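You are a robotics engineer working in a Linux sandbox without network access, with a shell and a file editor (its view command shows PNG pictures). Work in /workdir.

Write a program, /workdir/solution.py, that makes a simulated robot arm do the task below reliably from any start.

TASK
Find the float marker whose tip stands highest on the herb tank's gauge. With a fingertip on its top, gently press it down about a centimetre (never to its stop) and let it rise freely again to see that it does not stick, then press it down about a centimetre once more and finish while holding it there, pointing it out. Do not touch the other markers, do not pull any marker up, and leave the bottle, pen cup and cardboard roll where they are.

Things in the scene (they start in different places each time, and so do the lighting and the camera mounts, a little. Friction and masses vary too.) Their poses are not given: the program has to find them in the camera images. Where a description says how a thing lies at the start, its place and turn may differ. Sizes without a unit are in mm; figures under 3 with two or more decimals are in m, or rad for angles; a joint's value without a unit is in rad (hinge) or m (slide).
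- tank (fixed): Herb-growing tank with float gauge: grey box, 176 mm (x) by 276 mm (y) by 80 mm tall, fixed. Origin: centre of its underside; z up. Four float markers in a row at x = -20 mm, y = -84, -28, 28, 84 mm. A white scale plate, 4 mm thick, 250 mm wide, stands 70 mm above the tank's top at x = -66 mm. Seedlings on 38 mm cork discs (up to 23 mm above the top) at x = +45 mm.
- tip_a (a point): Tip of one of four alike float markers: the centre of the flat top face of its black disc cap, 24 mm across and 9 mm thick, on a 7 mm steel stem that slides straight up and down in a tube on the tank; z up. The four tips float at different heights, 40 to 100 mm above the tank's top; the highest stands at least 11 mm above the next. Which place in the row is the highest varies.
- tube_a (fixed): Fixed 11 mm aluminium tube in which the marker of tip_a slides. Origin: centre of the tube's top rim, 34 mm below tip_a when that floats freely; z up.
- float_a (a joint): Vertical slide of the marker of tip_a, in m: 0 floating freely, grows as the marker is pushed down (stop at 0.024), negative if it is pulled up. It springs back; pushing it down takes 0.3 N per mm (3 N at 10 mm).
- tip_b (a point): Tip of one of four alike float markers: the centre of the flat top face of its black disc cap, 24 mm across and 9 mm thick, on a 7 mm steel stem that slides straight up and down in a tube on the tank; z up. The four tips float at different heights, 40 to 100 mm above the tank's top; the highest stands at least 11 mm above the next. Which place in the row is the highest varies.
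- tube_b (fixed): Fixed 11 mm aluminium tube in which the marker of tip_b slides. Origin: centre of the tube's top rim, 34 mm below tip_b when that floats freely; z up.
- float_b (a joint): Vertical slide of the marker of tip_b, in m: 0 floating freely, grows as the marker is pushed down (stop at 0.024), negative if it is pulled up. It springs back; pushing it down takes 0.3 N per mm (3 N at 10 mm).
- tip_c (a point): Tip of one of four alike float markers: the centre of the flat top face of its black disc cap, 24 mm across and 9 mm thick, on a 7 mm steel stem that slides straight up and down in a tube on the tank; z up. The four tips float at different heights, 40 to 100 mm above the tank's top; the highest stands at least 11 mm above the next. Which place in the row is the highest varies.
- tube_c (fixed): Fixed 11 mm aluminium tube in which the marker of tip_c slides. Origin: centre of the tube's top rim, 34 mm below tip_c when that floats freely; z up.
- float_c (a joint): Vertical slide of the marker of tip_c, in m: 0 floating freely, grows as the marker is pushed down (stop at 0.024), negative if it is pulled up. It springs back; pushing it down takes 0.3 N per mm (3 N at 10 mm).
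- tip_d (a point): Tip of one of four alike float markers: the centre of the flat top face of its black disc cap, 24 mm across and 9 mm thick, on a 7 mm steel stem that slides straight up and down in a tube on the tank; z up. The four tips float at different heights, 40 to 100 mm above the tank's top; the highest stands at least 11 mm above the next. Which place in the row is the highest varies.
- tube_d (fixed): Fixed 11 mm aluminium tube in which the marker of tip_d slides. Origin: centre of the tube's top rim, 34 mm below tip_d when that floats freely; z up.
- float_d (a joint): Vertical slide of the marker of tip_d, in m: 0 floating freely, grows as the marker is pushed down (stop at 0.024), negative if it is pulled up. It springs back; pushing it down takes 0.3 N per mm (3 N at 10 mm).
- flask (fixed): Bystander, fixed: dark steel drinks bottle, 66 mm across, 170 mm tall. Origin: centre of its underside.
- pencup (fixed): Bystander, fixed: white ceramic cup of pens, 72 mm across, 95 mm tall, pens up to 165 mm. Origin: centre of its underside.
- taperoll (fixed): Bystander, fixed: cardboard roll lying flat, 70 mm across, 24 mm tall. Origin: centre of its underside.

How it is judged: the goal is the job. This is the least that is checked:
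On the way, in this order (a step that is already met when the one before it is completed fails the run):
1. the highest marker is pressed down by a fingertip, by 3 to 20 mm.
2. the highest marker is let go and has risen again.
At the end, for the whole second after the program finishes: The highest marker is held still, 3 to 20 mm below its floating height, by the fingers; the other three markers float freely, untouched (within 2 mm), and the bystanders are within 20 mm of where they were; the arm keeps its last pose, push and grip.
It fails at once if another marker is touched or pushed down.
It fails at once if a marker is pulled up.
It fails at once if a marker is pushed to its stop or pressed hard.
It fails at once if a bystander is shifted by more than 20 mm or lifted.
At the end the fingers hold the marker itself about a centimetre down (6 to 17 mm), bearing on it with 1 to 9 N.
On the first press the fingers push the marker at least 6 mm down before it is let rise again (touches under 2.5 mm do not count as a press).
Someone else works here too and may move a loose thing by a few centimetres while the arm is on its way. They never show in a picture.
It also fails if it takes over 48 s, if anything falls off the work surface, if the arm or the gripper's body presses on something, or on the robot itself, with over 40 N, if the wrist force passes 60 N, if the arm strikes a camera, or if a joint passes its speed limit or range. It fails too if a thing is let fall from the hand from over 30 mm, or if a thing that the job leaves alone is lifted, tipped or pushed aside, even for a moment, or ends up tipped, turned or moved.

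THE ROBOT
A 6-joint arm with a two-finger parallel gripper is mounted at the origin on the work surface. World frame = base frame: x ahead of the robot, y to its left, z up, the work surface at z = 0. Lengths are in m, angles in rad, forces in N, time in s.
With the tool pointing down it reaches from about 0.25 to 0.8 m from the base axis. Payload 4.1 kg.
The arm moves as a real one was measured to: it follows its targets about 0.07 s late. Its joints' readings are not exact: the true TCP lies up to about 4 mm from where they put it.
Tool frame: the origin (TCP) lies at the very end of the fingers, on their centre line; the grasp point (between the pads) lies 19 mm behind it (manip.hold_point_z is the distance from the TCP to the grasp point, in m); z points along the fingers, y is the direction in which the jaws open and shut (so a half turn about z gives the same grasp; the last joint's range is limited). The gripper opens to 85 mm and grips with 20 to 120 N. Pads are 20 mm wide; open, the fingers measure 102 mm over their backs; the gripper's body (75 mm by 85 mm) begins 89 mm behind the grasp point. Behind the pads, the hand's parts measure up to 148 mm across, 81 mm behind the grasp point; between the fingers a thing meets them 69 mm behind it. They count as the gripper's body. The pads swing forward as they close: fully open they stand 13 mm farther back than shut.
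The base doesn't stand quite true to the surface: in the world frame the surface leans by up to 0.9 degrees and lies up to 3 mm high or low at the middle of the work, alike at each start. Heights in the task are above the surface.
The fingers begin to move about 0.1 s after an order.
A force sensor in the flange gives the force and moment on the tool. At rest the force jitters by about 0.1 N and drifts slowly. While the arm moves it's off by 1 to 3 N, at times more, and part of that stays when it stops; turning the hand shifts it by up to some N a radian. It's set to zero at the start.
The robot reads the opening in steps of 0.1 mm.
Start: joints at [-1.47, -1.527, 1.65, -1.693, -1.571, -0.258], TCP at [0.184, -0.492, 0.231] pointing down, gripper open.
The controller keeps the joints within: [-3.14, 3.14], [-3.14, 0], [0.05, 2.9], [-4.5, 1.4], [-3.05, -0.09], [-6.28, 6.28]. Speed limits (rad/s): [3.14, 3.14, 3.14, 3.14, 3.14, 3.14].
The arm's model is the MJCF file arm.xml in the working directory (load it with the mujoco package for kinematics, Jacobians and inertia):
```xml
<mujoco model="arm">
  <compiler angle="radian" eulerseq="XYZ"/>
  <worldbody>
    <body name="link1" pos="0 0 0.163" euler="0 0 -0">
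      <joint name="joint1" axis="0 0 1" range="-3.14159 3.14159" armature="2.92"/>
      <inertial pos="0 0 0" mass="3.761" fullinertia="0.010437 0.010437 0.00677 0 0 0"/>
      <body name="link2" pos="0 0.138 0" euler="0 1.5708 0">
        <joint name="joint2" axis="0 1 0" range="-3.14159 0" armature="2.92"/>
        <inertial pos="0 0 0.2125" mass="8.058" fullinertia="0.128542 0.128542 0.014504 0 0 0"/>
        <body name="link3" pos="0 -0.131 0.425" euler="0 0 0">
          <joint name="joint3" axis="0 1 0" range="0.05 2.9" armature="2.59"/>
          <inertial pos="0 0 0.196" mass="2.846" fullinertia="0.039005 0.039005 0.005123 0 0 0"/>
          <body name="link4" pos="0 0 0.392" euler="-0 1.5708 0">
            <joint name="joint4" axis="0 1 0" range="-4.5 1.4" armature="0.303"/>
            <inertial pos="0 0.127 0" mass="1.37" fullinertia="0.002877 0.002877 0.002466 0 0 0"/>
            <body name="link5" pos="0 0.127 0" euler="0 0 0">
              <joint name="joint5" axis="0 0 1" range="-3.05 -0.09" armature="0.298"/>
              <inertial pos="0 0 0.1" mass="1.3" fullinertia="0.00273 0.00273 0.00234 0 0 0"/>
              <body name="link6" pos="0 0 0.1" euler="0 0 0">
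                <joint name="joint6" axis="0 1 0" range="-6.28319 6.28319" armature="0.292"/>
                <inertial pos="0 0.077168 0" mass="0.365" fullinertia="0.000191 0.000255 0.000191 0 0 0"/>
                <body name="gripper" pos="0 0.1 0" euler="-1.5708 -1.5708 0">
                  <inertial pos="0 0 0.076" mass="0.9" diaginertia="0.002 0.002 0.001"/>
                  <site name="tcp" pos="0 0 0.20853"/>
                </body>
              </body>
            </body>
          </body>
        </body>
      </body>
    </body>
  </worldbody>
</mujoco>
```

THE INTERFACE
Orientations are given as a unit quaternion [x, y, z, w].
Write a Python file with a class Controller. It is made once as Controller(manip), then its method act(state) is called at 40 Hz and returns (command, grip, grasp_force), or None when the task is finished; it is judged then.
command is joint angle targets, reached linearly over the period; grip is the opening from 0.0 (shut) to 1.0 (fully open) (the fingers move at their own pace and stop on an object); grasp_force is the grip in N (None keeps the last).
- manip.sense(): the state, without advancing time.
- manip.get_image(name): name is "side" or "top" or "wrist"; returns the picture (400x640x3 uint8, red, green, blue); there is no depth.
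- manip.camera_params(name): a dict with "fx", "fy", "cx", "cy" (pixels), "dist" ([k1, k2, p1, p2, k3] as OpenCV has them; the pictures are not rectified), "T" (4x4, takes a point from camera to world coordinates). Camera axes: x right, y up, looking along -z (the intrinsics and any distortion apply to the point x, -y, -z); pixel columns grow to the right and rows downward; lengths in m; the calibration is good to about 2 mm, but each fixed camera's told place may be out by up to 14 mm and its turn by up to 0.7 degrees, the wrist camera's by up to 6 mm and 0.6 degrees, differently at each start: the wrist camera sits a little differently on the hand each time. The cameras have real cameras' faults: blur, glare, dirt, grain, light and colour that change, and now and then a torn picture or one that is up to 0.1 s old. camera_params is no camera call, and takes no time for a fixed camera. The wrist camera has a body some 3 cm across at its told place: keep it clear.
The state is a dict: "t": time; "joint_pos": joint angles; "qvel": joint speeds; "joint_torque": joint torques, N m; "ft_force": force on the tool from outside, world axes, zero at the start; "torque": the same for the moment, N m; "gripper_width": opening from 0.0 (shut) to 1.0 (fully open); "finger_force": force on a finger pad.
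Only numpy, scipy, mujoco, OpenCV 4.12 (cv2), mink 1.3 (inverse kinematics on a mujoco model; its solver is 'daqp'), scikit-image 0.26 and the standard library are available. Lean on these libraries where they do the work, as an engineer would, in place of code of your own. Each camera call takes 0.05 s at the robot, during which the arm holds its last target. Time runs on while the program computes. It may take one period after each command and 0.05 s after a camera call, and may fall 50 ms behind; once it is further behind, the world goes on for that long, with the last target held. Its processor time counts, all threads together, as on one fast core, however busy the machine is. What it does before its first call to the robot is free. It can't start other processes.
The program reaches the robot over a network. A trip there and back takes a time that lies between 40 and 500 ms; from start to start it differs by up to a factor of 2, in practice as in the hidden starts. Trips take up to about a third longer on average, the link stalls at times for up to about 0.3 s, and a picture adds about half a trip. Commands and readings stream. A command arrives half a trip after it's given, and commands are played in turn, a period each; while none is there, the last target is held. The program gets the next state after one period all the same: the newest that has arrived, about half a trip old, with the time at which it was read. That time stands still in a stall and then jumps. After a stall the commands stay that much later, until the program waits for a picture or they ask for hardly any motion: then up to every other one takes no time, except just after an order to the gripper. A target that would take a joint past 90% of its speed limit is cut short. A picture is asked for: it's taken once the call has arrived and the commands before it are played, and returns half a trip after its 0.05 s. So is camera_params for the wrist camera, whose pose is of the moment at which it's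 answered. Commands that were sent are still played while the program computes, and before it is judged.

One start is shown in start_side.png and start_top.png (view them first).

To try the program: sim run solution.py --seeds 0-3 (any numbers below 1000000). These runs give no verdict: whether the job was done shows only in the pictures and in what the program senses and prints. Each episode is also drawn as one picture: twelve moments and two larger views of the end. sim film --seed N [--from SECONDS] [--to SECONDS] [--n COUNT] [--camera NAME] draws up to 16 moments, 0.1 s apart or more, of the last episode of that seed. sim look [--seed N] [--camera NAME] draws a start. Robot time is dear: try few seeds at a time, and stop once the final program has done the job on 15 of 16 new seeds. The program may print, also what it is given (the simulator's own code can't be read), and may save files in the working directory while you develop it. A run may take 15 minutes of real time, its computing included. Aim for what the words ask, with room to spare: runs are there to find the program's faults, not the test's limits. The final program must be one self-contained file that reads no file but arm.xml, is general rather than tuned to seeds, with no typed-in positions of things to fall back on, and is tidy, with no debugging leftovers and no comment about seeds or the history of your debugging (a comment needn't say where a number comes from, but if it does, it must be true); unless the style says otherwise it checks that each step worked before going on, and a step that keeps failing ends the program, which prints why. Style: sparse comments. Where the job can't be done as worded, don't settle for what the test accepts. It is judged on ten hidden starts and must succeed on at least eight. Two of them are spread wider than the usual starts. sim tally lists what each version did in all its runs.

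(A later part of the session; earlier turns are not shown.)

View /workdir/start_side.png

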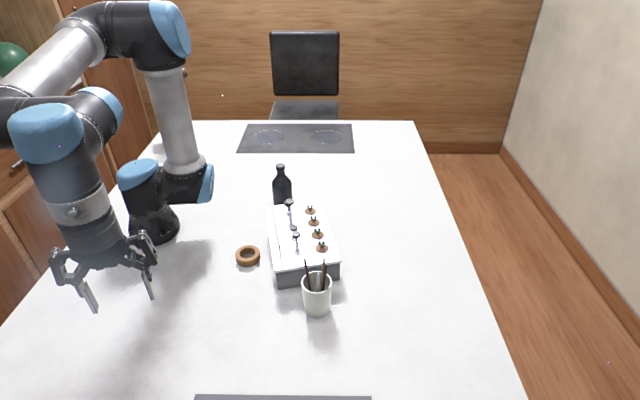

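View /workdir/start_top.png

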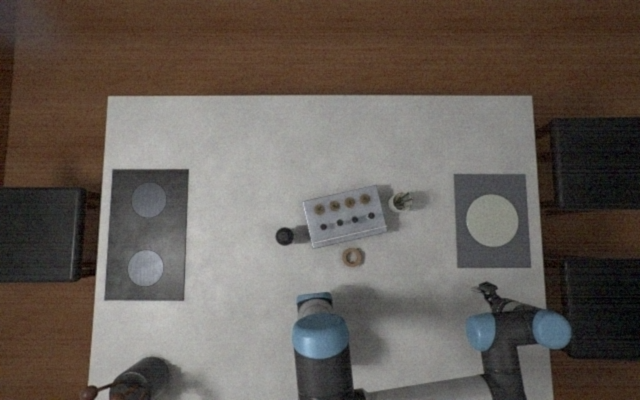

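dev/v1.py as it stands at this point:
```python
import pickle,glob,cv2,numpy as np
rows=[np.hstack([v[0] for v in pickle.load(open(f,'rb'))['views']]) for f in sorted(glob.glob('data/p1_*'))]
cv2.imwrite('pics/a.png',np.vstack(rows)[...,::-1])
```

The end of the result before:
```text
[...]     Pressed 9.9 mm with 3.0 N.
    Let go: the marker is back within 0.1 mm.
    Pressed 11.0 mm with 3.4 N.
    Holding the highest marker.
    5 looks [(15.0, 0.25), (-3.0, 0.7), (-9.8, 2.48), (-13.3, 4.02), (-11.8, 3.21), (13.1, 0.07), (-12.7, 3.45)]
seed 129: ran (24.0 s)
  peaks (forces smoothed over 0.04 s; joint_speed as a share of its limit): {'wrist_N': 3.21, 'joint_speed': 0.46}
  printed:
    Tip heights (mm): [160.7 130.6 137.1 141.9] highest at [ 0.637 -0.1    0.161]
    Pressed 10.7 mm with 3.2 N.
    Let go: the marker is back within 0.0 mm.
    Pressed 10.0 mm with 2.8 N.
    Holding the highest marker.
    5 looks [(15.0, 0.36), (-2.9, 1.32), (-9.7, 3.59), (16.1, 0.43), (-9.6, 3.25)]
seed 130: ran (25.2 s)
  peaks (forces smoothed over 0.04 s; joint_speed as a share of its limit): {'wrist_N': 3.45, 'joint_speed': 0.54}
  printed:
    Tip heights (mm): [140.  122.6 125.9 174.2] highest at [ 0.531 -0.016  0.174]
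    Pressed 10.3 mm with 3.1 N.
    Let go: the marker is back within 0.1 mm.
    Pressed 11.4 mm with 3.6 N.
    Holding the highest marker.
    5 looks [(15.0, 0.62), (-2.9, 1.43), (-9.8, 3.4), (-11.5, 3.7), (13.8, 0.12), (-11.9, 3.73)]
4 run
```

```bash
cd /workdir; python - <<'E'
import pickle,glob,numpy as np
for f in sorted(glob.glob('data/r_*')):
    d=pickle.load(open(f,'rb'));t=np.array([s['t'] for s in d['L']]);F=np.array([s['ft_force'] for s in d['L']]);v=np.array([s['qvel'] for s in d['L']])
    a=np.abs(np.diff(v,axis=0)).max(1)/np.maximum(np.diff(t),.025)
    print(d['tip'].round(3),'max Fz %.1f at %.1f; late max %.1f; max joint acc %.1f at %.1f'%(F[:,2].max(),t[F[:,2].argmax()],F[t>12,2].max(),a.max(),t[a.argmax()]))
E
sed -n 1,45p solution.py; sed -n '/^class Controller/,$p' solution.py
```

```text
[ 0.55  -0.145  0.179] max Fz 3.6 at 21.8; late max 3.6; max joint acc 7.2 at 7.4
[ 0.637 -0.1    0.161] max Fz 4.3 at 14.8; late max 4.3; max joint acc 4.4 at 3.5
[ 0.531 -0.016  0.174] max Fz 4.0 at 15.4; late max 4.0; max joint acc 7.4 at 7.7
[0.495 0.048 0.177] max Fz 4.4 at 15.3; late max 4.4; max joint acc 9.4 at 1.6
"""Find the highest float marker, test-press it, then press it again and hold it."""
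import cv2
import mink
import mujoco
import numpy as np
from scipy.optimize import least_squares
from scipy.spatial.transform import Rotation, Slerp

cv2.setNumThreads(1)

DT = 0.025

# Tank frame, m.
ROW_Y = np.array([-0.084, -0.028, 0.028, 0.084])
MARKER_X, CORK_X = -0.020, 0.045
TANK_TOP = 0.080
TIP_LOW, TIP_HIGH = TANK_TOP + 0.040, TANK_TOP + 0.100
TIP_MID = (TIP_LOW + TIP_HIGH) / 2
CAP_RADIUS, CAP_THICKNESS = 0.012, 0.009
RIM = np.linspace(0, 2 * np.pi, 48, endpoint=False)

STIFFNESS = 300.0     # N/m
DEPTH = 0.011
HEIGHT_DOUBT = 0.008  # how far the tip's height by sight may be out
HOVER = 0.015
FORCE_LIMIT = 6.5
SURVEY_HEIGHT = 0.245

# Hand turn (degrees) and shift along the row; the later ones are spares.
SURVEY_VIEWS = [(0, 0.0), (-45, -0.05), (45, 0.05), (20, -0.04), (-20, 0.04)]
# Hand offsets from the chosen tip, in tank axes, from which its whole cap shows.
CHECK_VIEWS = [(-0.02, 0.0, 0.06), (-0.02, 0.05, 0.07), (-0.02, -0.05, 0.07), (0.01, 0.0, 0.13)]


class Failure(Exception):
    pass


def rot2(yaw):
    c, s = np.cos(yaw), np.sin(yaw)
    return np.array([[c, -s], [s, c]])


def pose(position, rotation):
    T = np.eye(4)
class Controller:
    def __init__(self, manip):
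        self.manip = manip
        self.arm = Arm()
        self.steps = self.run()

    def act(self, state):
        self.state = state
        q = next(self.steps, None)
        return None if q is None else (q, 0.0, 20.0)

    def run(self):
        self.q = np.array(self.state["joint_pos"])
        try:
            yield from self.job()
        except Failure as why:
            print("Stopped:", why)
            T = self.arm.fk(self.q)
            if T[2, 3] < SURVEY_HEIGHT - 0.02:
                T[2, 3] += 0.04
                yield from self.move(T)

    def job(self):
        tank = self.locate_tank()
        self.cam = self.manip.camera_params("wrist")
        self.mount = np.linalg.inv(self.arm.fk(self.q)) @ self.cam["T"]
        yield from self.choose_marker(tank)
        if self.state["gripper_width"] > 0.05:
            raise Failure("the fingers did not shut")

        view, floating = yield from self.confirm_tip(CHECK_VIEWS, self.tip[2], 0.004, "before pressing")
        top = yield from self.press()
        yield from self.move(self.above_tip(top + HOVER), speed=0.03)
        _, risen = yield from self.confirm_tip([view] + CHECK_VIEWS, floating, 0.0025, "after letting go")
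        print("Let go: the marker is back within %.1f mm." % (1000 * abs(risen - floating)))
        yield from self.press(top)
        print("Holding the highest marker.")

    def locate_tank(self):
        cam = self.manip.camera_params("top")
        for _ in range(4):
            tank, score = find_tank(cam, cam["T"], self.manip.get_image("top"), (0.55, 0), (0.3, 0.5),
                                    np.radians(np.arange(-90, 91, 3)), 0.004)
            if score > 0.22:
                return tank
        raise Failure("the top camera does not show the tank")

    def choose_marker(self, tank):
        """Survey the row from several sides; turning the hand reveals the camera mount's error."""
        sightings = []
        for turn, shift in SURVEY_VIEWS:
            turn = np.radians(turn)
            xy = tank[:2] + rot2(tank[2]) @ ((MARKER_X, shift) + rot2(turn) @ (-0.035, 0))
            hand, image = yield from self.look(pointing_down((*xy, SURVEY_HEIGHT), tank[2] + turn), 0.27)
            T = hand @ self.mount
            seen, score = find_tank(self.cam, T, image, tank[:2], (0.08, 0.08),
                                    tank[2] + np.radians(np.arange(-10, 11)), 0.002)
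            if score > 0.25:
                tank = seen
            log = log_grey(image)
            for i, place in enumerate(marker_places(tank)):
                pixel = find_cap(self.cam, T, log, place, np.linspace(TIP_LOW - 0.01, TIP_HIGH + 0.01, 11), 10)
                if pixel is not None:
                    sightings.append((hand, i, pixel))
            result = triangulate(self.cam, self.mount, sightings, tank)
            if result is None:
                continue
            tips, mount = result
            second, first = np.sort(tips[:, 2])[-2:]
            if first - second > 0.005 and TIP_LOW < first < TIP_HIGH + 0.02:
                self.tip, self.mount, self.yaw = tips[tips[:, 2].argmax()], mount, tank[2]
                print("Tip heights (mm):", (1000 * tips[:, 2]).round(1), "highest at", self.tip.round(3))
                return
        raise Failure("could not tell which marker is highest")

    def confirm_tip(self, views, expected, tolerance, when):
        """The first view that shows the tip at the expected height, and the height seen."""
        finding = "cannot be seen"
        heights = self.tip[2] + np.arange(-0.026, 0.010, 0.0001)
        line = np.column_stack([np.tile(self.tip[:2], (len(heights), 1)), heights])
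        for view in views:
            offset = np.append(rot2(self.yaw) @ view[:2], view[2])
            hand, image = yield from self.look(pointing_down(self.tip + offset, self.yaw), 0.08)
            T = hand @ self.mount
            pixel = find_cap(self.cam, T, log_grey(image), self.tip[:2], heights[::20], 2)
            if pixel is None:
                continue
            miss = np.linalg.norm(project(self.cam, T, line) - pixel, axis=1)
            height = heights[miss.argmin()]
            if miss.min() < 3:
                if abs(height - expected) < tolerance:
                    return view, height
                finding = "stands %+.1f mm from its floating height" % (1000 * (height - expected))
        raise Failure("the marker %s %s" % (finding, when))

    def press(self, felt_top=None):
        """Step down until the spring's force shows DEPTH. Returns the tip's floating height as felt."""
        top = self.tip[2] if felt_top is None else felt_top
        z = top - DEPTH + (HEIGHT_DOUBT if felt_top is None else 0)
        yield from self.move(self.above_tip(top + 2 * HOVER))
        yield from self.move(self.above_tip(top + HOVER), speed=0.02)
        _, zero = yield from self.feel()
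        for _ in range(5):
            if z < self.tip[2] - 1.5 * HEIGHT_DOUBT - DEPTH:
                raise Failure("no marker felt under the fingertip")
            for q in self.move(self.above_tip(z), speed=0.008):
                if self.state["ft_force"][2] - zero > FORCE_LIMIT:
                    raise Failure("the marker resists too much")
                yield q
            height, force = yield from self.feel()
            force -= zero
            depth = force / STIFFNESS
            if felt_top is not None:
                depth = (depth + felt_top - height) / 2  # two estimates temper the sensor's offsets
            if abs(depth - DEPTH) < 0.0012 and force > 1.5:
                print("Pressed %.1f mm with %.1f N." % (1000 * depth, force))
                return height + depth
            z -= np.clip(DEPTH - depth, -0.004, 0.007)
        raise Failure("the pressing force does not settle")

    def above_tip(self, z):
        return pointing_down((*self.tip[:2], z), self.yaw)

    def move(self, goal, speed=0.06):
        start = self.arm.fk(self.q)
        turn = Rotation.from_matrix([start[:3, :3], goal[:3, :3]])
        line = goal[:3, 3] - start[:3, 3]
        duration = max(np.linalg.norm(line) / speed, (turn[0].inv() * turn[1]).magnitude() / 0.8, 0.5)
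        u = np.linspace(0, 1, int(duration / DT) + 1)[1:]
        u = u ** 3 * (10 - 15 * u + 6 * u ** 2)
        for share, rotation in zip(u, Slerp([0, 1], turn)(u).as_matrix()):
            self.q = self.arm.ik(pose(start[:3, 3] + share * line, rotation), self.q)
            yield self.q

    def rest(self, duration):
        """Wait until the readings show the arm at its target; return `duration` s more of them."""
        states = {}
        for _ in range(int(3 / DT)):
            yield self.q
            state = self.state
            if states or (np.abs(state["joint_pos"] - self.q).max() < 0.0015
                          and np.abs(state["qvel"]).max() < 0.01):
                states[state["t"]] = state
                if len(states) * DT >= duration:
                    return list(states.values())
        raise Failure("the arm does not reach its target")

    def feel(self):
        """The fingertip's height and the upward force on it, at rest."""
        states = yield from self.rest(0.4)
        return self.arm.fk(states[-1]["joint_pos"])[2, 3], np.median([s["ft_force"][2] for s in states])

    def look(self, goal, speed):
        yield from self.move(goal, speed)
        states = yield from self.rest(0.15)
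        return self.arm.fk(states[-1]["joint_pos"]), self.manip.get_image("wrist")
```

```bash
cd /workdir; cat > dev/reach.py <<'E'
import sys;sys.path.insert(0,'.')
from solution import *
import itertools
for x,y,yaw in itertools.product((.38,.68,.72),(-.33,.33),(-.6,.6)):
    c=Controller(None);c.q=np.array([-1.47,-1.527,1.65,-1.693,-1.571,-.258]);t=np.array([x,y,yaw]);Q=[];w='views'
    try:
        for a,sh in SURVEY_VIEWS:
            a=np.radians(a);xy=t[:2]+rot2(yaw)@((MARKER_X,sh)+rot2(a)@(-.035,0));Q+=list(c.move(pointing_down((*xy,SURVEY_HEIGHT),yaw+a),.27))
        w='check'
        for p in marker_places(t):
            Q+=list(c.move(pointing_down((*(p+rot2(yaw)@(-.02,0)),.24),yaw),.08));Q+=list(c.move(pointing_down((*p,.15),yaw)))
        print(t,'ok speed %.2f'%(np.abs(np.diff(Q,axis=0)).max()/DT/3.14))
    except Failure as e: print(t,w,e)
E
python dev/reach.py; sim run solution.py --seeds 5000-5005
```

```text
[ 0.38 -0.33 -0.6 ] ok speed 0.64
[ 0.38 -0.33  0.6 ] ok speed 0.50
[ 0.38  0.33 -0.6 ] ok speed 0.64
[0.38 0.33 0.6 ] ok speed 0.66
[ 0.68 -0.33 -0.6 ] ok speed 0.59
[ 0.68 -0.33  0.6 ] ok speed 0.52
[ 0.68  0.33 -0.6 ] ok speed 0.55
[0.68 0.33 0.6 ] ok speed 0.59
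[ 0.72 -0.33 -0.6 ] ok speed 0.59
[ 0.72 -0.33  0.6 ] check the hand cannot reach [ 0.724 -0.409  0.241]
[ 0.72  0.33 -0.6 ] check the hand cannot reach [0.732 0.412 0.225]
[0.72 0.33 0.6 ] ok speed 0.58
seed 5000: ran (22.67 s)
  peaks (forces smoothed over 0.04 s; joint_speed as a share of its limit): {'wrist_N': 3.51, 'joint_speed': 0.53}
  printed:
    Tip heights (mm): [141.9 126.5 130.3 165.9] highest at [0.551 0.075 0.166]
    Pressed 10.5 mm with 3.2 N.
    Let go: the marker is back within 0.0 mm.
    Pressed 11.3 mm with 3.6 N.
    Holding the highest marker.
seed 5001: ran (24.02 s)
  peaks (forces smoothed over 0.04 s; joint_speed as a share of its limit): {'wrist_N': 3.54, 'joint_speed': 0.45}
  printed:
    Tip heights (mm): [144.4 167.  123.9 130.8] highest at [0.523 0.094 0.167]
    Pressed 10.9 mm with 3.3 N.
    Let go: the marker is back within 0.1 mm.
    Pressed 11.6 mm with 3.7 N.
    Holding the highest marker.
seed 5002: ran (23.46 s)
  peaks (forces smoothed over 0.04 s; joint_speed as a share of its limit): {'wrist_N': 3.4, 'joint_speed': 0.45}
  printed:
    Tip heights (mm): [123.9 161.2 127.  144.2] highest at [0.511 0.08  0.161]
    Pressed 10.9 mm with 3.3 N.
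    Let go: the marker is back within 0.0 mm.
    Pressed 10.8 mm with 3.2 N.
    Holding the highest marker.
seed 5003: ran (24.27 s)
  peaks (forces smoothed over 0.04 s; joint_speed as a share of its limit): {'wrist_N': 3.24, 'joint_speed': 0.45}
  printed:
    Tip heights (mm): [164.8 126.4 146.3 134.1] highest at [ 0.568 -0.23   0.165]
    Pressed 10.7 mm with 3.2 N.
    Let go: the marker is back within 0.0 mm.
    Pressed 11.1 mm with 3.5 N.
    Holding the highest marker.
seed 5004: ran (25.32 s)
  peaks (forces smoothed over 0.04 s; joint_speed as a share of its limit): {'wrist_N': 5.32, 'joint_speed': 0.48}
  printed:
    Tip heights (mm): [128.5 150.3 172.5 133.9] highest at [0.59  0.045 0.172]
    Pressed 11.4 mm with 3.4 N.
    Let go: the marker is back within 0.4 mm.
    Pressed 11.1 mm with 3.4 N.
    Holding the highest marker.
seed 5005: ran (29.06 s)
  peaks (forces smoothed over 0.04 s; joint_speed as a share of its limit): {'wrist_N': 4.56, 'joint_speed': 0.53}
  printed:
    Tip heights (mm): [134.5 130.4 149.2 180.2] highest at [0.544 0.147 0.18 ]
    Pressed 10.4 mm with 3.1 N.
    Let go: the marker is back within 1.0 mm.
    Pressed 10.3 mm with 3.0 N.
    Holding the highest marker.
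seed 5000 drawn, picture: /workdir/pics/film_28_5000.png
seed 5001 drawn, picture: /workdir/pics/film_28_5001.png
seed 5002 drawn, picture: /workdir/pics/film_28_5002.png
seed 5003 drawn, picture: /workdir/pics/film_28_5003.png
seed 5004 drawn, picture: /workdir/pics/film_28_5004.png
seed 5005 drawn, picture: /workdir/pics/film_28_5005.png
6 run
```

View /workdir/pics/film_28_5005.png

```bash
cd /workdir; sim run solution.py --seeds 5006-5011
```

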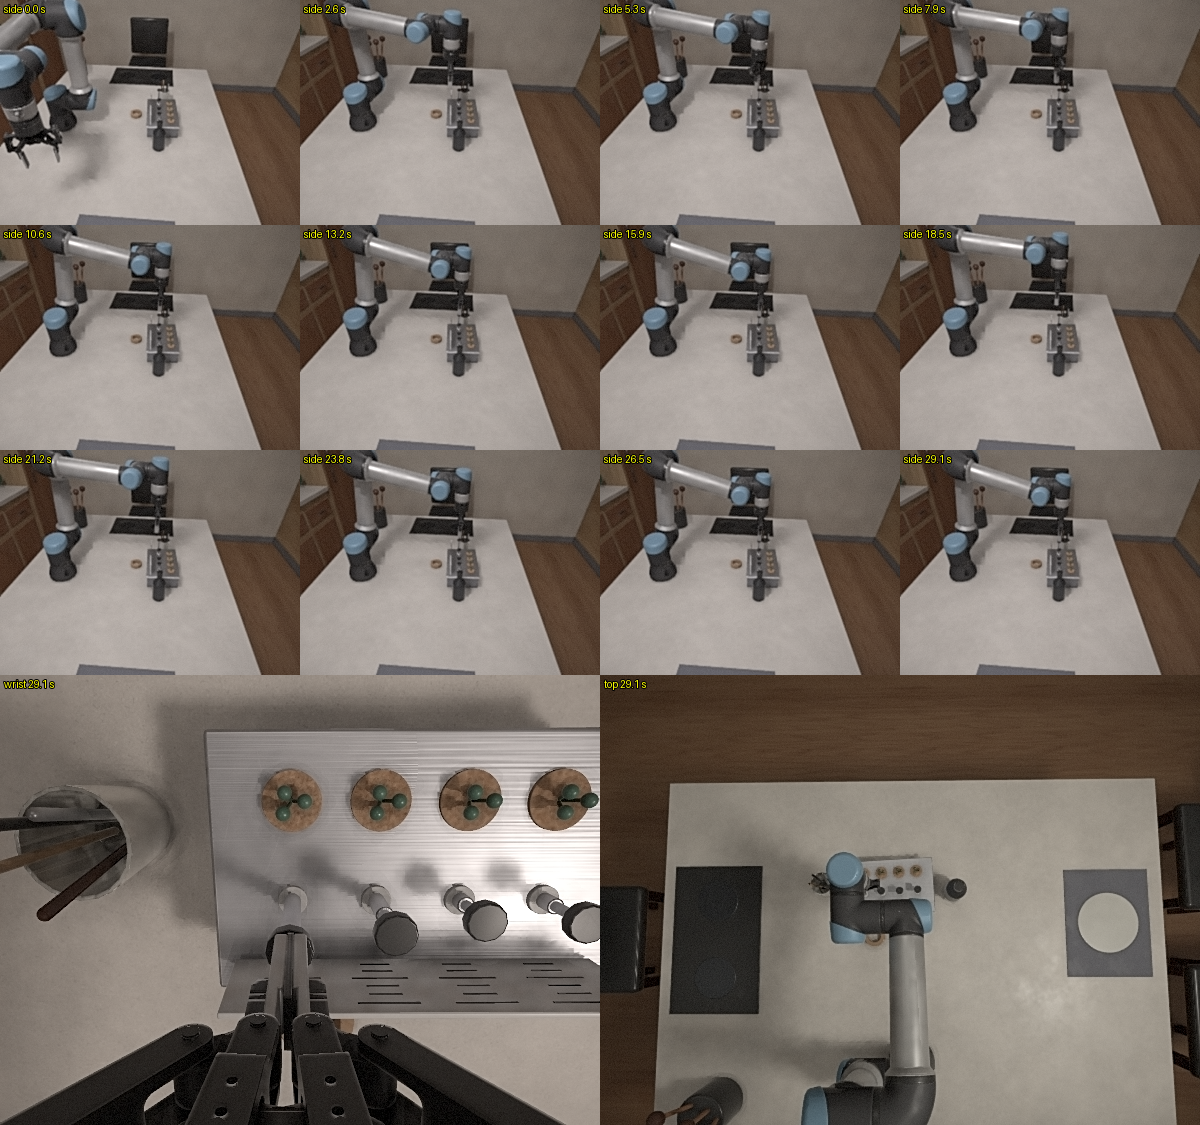

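```text
seed 5006: ran (24.67 s)
  peaks (forces smoothed over 0.04 s; joint_speed as a share of its limit): {'wrist_N': 5.32, 'joint_speed': 0.46}
  printed:
    Tip heights (mm): [124.4 131.  176.6 142.3] highest at [ 0.628 -0.079  0.177]
    Pressed 11.9 mm with 3.6 N.
    Let go: the marker is back within 0.2 mm.
    Pressed 11.1 mm with 3.0 N.
    Holding the highest marker.
seed 5007: ran (24.21 s)
  peaks (forces smoothed over 0.04 s; joint_speed as a share of its limit): {'wrist_N': 3.29, 'joint_speed': 0.48}
  printed:
    Tip heights (mm): [147.6 119.5 170.6 134.2] highest at [ 0.495 -0.068  0.171]
    Pressed 11.4 mm with 3.4 N.
    Let go: the marker is back within 0.0 mm.
    Pressed 11.4 mm with 3.2 N.
    Holding the highest marker.
seed 5008: ran (25.92 s)
  peaks (forces smoothed over 0.04 s; joint_speed as a share of its limit): {'wrist_N': 3.76, 'joint_speed': 0.47}
  printed:
    Tip heights (mm): [141.  151.  165.2 124.6] highest at [ 0.625 -0.183  0.165]
    Pressed 11.0 mm with 3.3 N.
    Let go: the marker is back within 0.0 mm.
    Pressed 11.1 mm with 3.5 N.
    Holding the highest marker.
seed 5009: ran (30.23 s)
  peaks (forces smoothed over 0.04 s; joint_speed as a share of its limit): {'wrist_N': 3.86, 'joint_speed': 0.45}
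  printed:
    Tip heights (mm): [126.  180.2 145.9 123.6] highest at [0.568 0.082 0.18 ]
    Pressed 12.2 mm with 3.7 N.
    Let go: the marker is back within 0.1 mm.
    Pressed 10.5 mm with 3.1 N.
    Holding the highest marker.
seed 5010: ran (25.32 s)
  peaks (forces smoothed over 0.04 s; joint_speed as a share of its limit): {'wrist_N': 3.48, 'joint_speed': 0.45}
  printed:
    Tip heights (mm): [146.  179.  135.3 138.8] highest at [ 0.63  -0.294  0.179]
    Pressed 10.5 mm with 3.1 N.
    Let go: the marker is back within 0.1 mm.
    Pressed 10.8 mm with 3.3 N.
    Holding the highest marker.
seed 5011: ran (25.13 s)
  peaks (forces smoothed over 0.04 s; joint_speed as a share of its limit): {'wrist_N': 3.44, 'joint_speed': 0.44}
  printed:
    Tip heights (mm): [168.7 148.4 129.8 124.9] highest at [ 0.463 -0.071  0.169]
    Pressed 11.6 mm with 3.5 N.
    Let go: the marker is back within 0.1 mm.
    Pressed 10.6 mm with 3.1 N.
    Holding the highest marker.
seed 5006 drawn, picture: /workdir/pics/film_34_5006.png
seed 5007 drawn, picture: /workdir/pics/film_34_5007.png
seed 5008 drawn, picture: /workdir/pics/film_34_5008.png
seed 5009 drawn, picture: /workdir/pics/film_34_5009.png
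seed 5010 drawn, picture: /workdir/pics/film_34_5010.png
seed 5011 drawn, picture: /workdir/pics/film_34_5011.png
6 run
```

```bash
cd /workdir; python - <<'E'
import cv2,glob,numpy as np
o=[]
for s in [127,128,129,130]+list(range(5000,5012)):
    im=cv2.imread(glob.glob('pics/film_*_%d.png'%s)[0])[675:,:600];im=cv2.resize(im,(480,360),interpolation=cv2.INTER_AREA)
    cv2.putText(im,str(s),(380,25),0,.8,(0,255,255),2);o.append(im)
cv2.imwrite('pics/a.png',np.vstack([np.hstack(o[i:i+4]) for i in range(0,16,4)]))
E
sim film --seed 5009 --camera wrist --from 2 --to 30 --n 16; sim tally
```

View /workdir/pics/a.png

```text
picture: /workdir/pics/part_0_5009.png
version 1, dev/probe0.py: 6 runs, on seeds 0-5; peak wrist force 0 N, highest fall 0 mm
version 2, dev/probe1.py: 4 runs, on seeds 6-9; peak wrist force 5 N, highest fall 0 mm
version 3, dev/probe2.py: 4 runs, on seeds 10-13; peak wrist force 4 N, highest fall 0 mm
version 4, dev/logged.py: 4 runs, on seeds 20-23; peak wrist force 3 N, highest fall 0 mm
version 5, dev/logged.py: 4 runs, on seeds 127-130; peak wrist force 5 N, highest fall 0 mm
version 6, solution.py as it stands: 12 runs, on seeds 5000-5011; peak wrist force 5 N, highest fall 0 mm
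```

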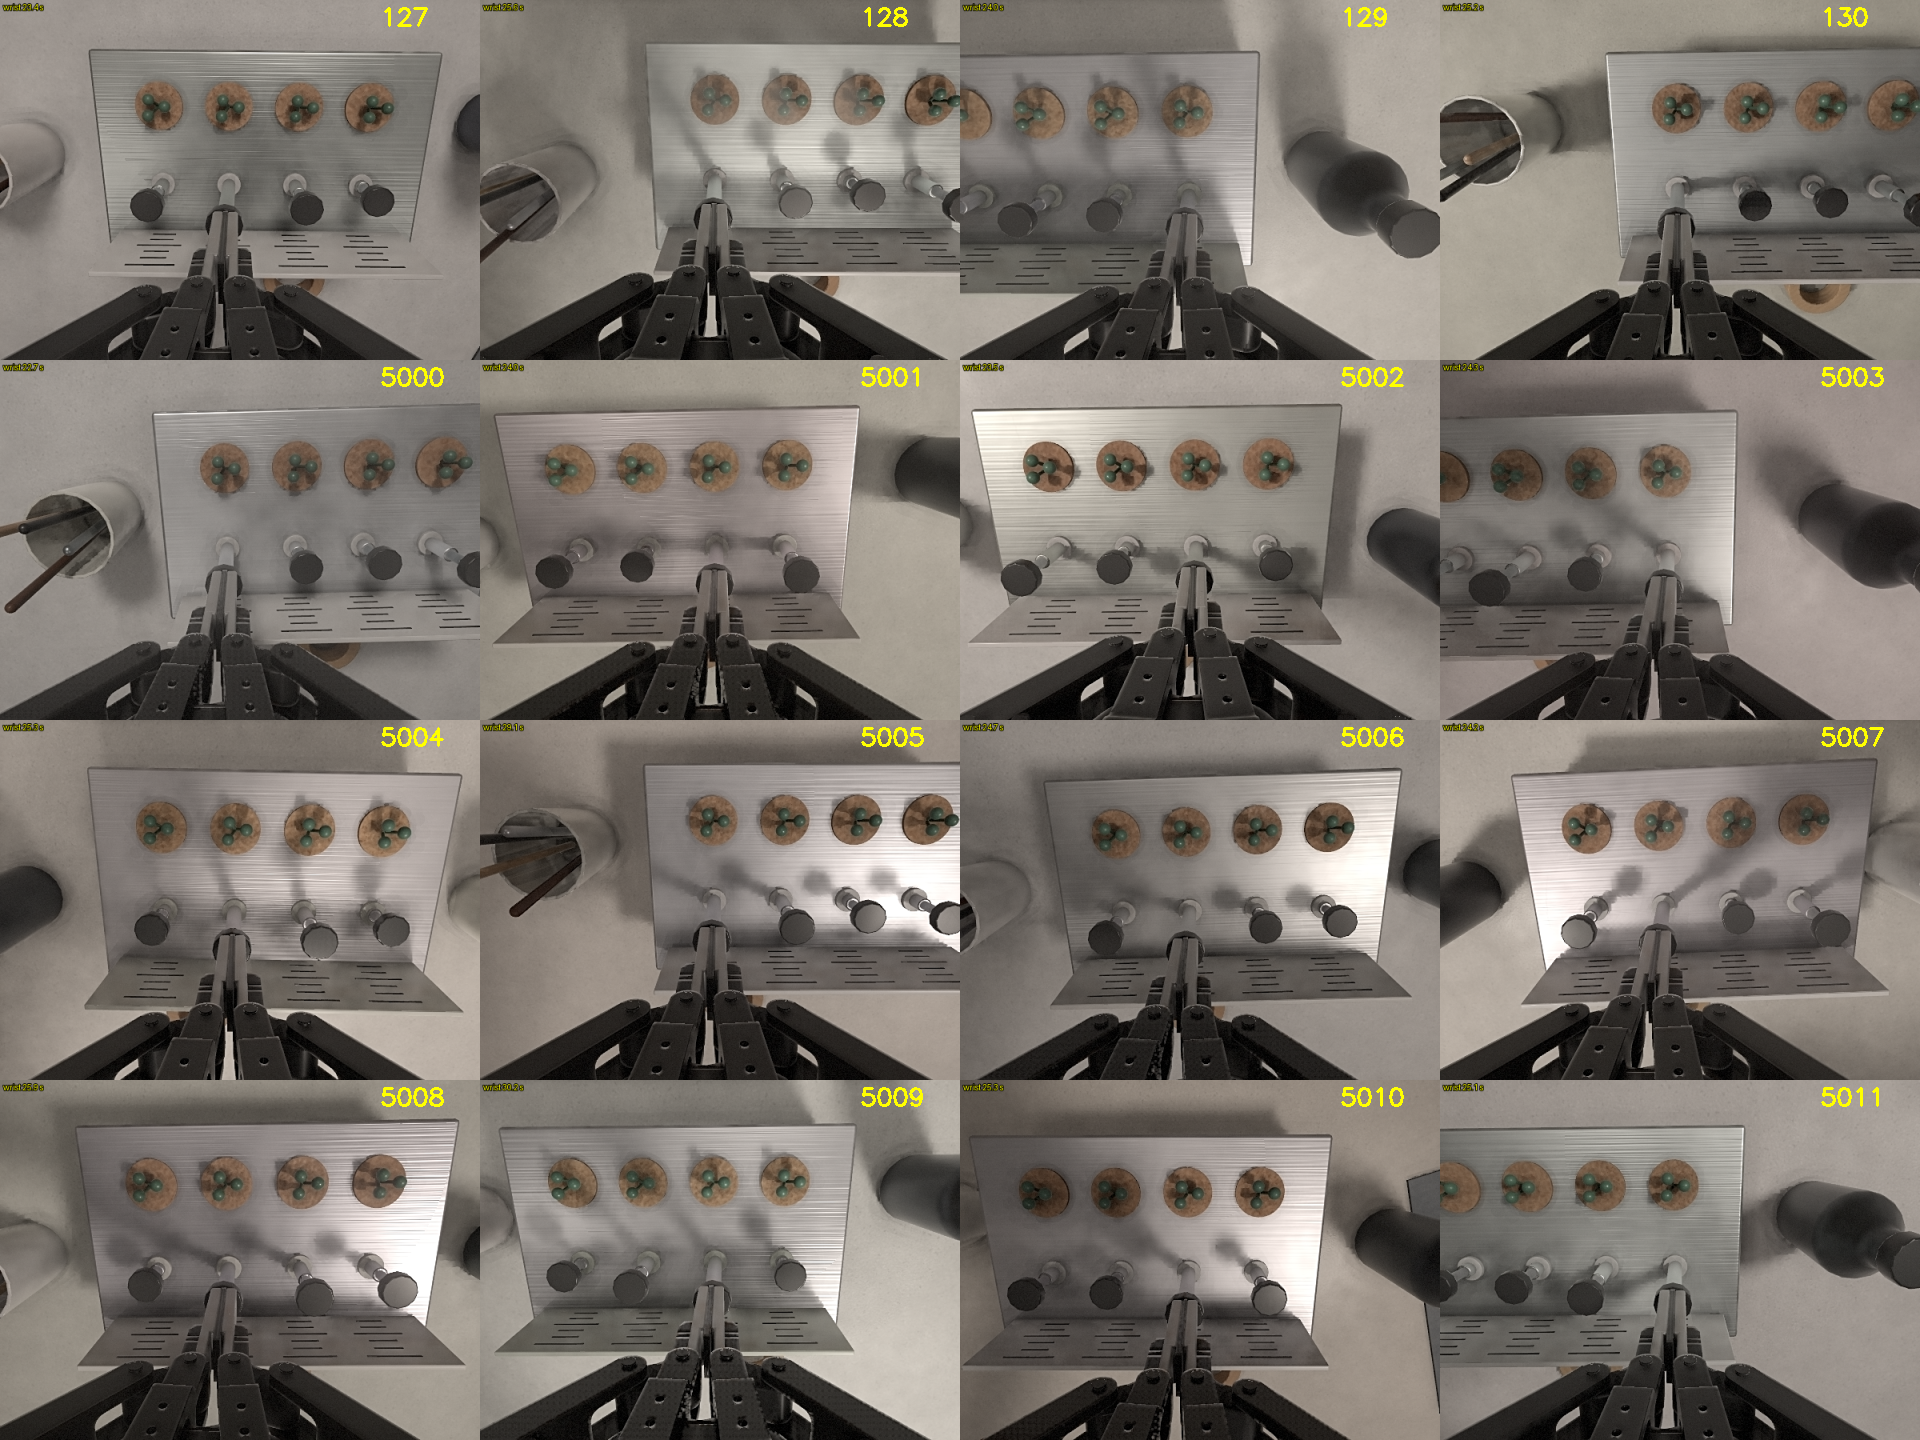

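View /workdir/pics/part_0_5009.png

```bash
cd /workdir; grep -n "#\|print\|open(" solution.py; wc -l solution.py
```

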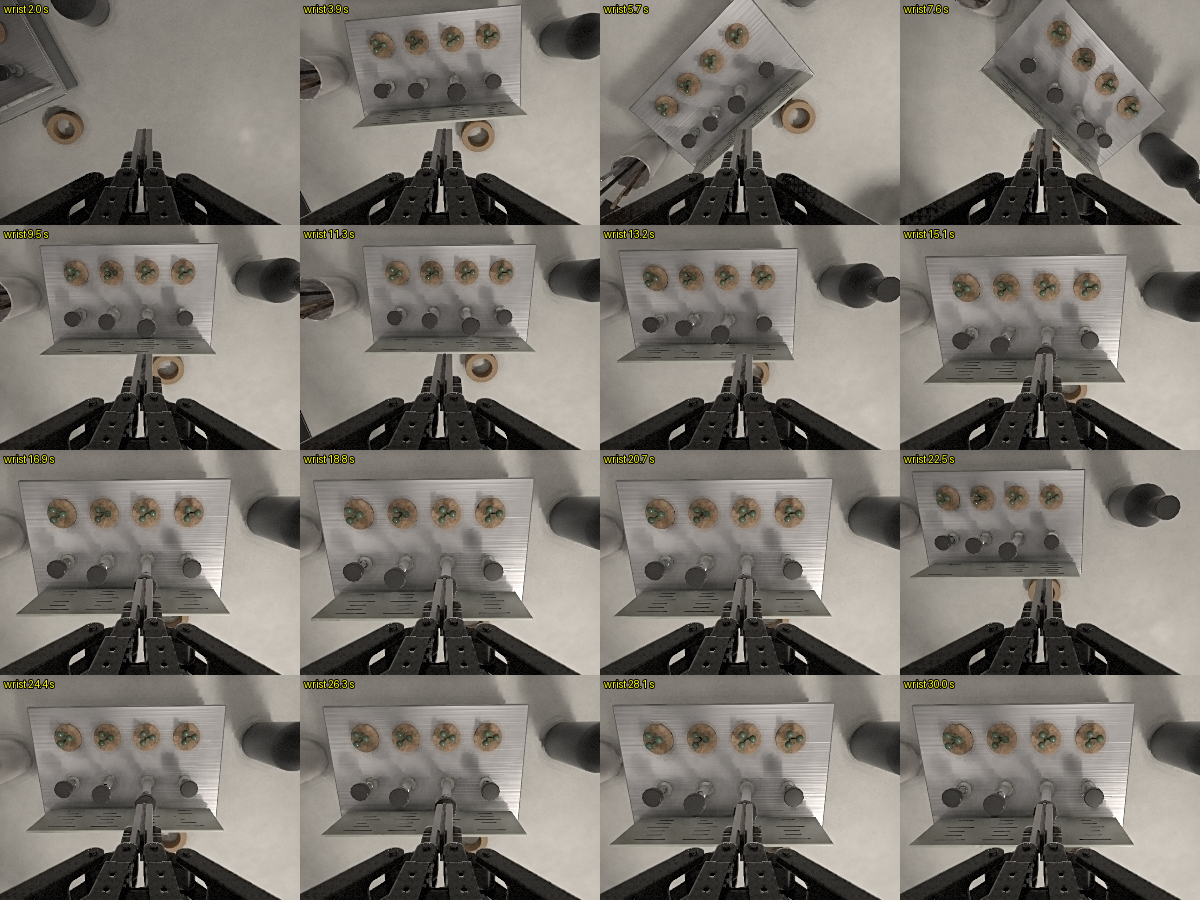

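```text
13:# Tank frame, m.
22:STIFFNESS = 300.0     # N/m
24:HEIGHT_DOUBT = 0.008  # how far the tip's height by sight may be out
29:# Hand turn (degrees) and shift along the row; the later ones are spares.
31:# Hand offsets from the chosen tip, in tank axes, from which its whole cap shows.
94:    # The caps' unknown heights shift them a little in the picture.
226:            print("Stopped:", why)
244:        print("Let go: the marker is back within %.1f mm." % (1000 * abs(risen - floating)))
246:        print("Holding the highest marker.")
281:                print("Tip heights (mm):", (1000 * tips[:, 2]).round(1), "highest at", self.tip.round(3))
323:                depth = (depth + felt_top - height) / 2  # two estimates temper the sensor's offsets
325:                print("Pressed %.1f mm with %.1f N." % (1000 * depth, force))
365 solution.py
```

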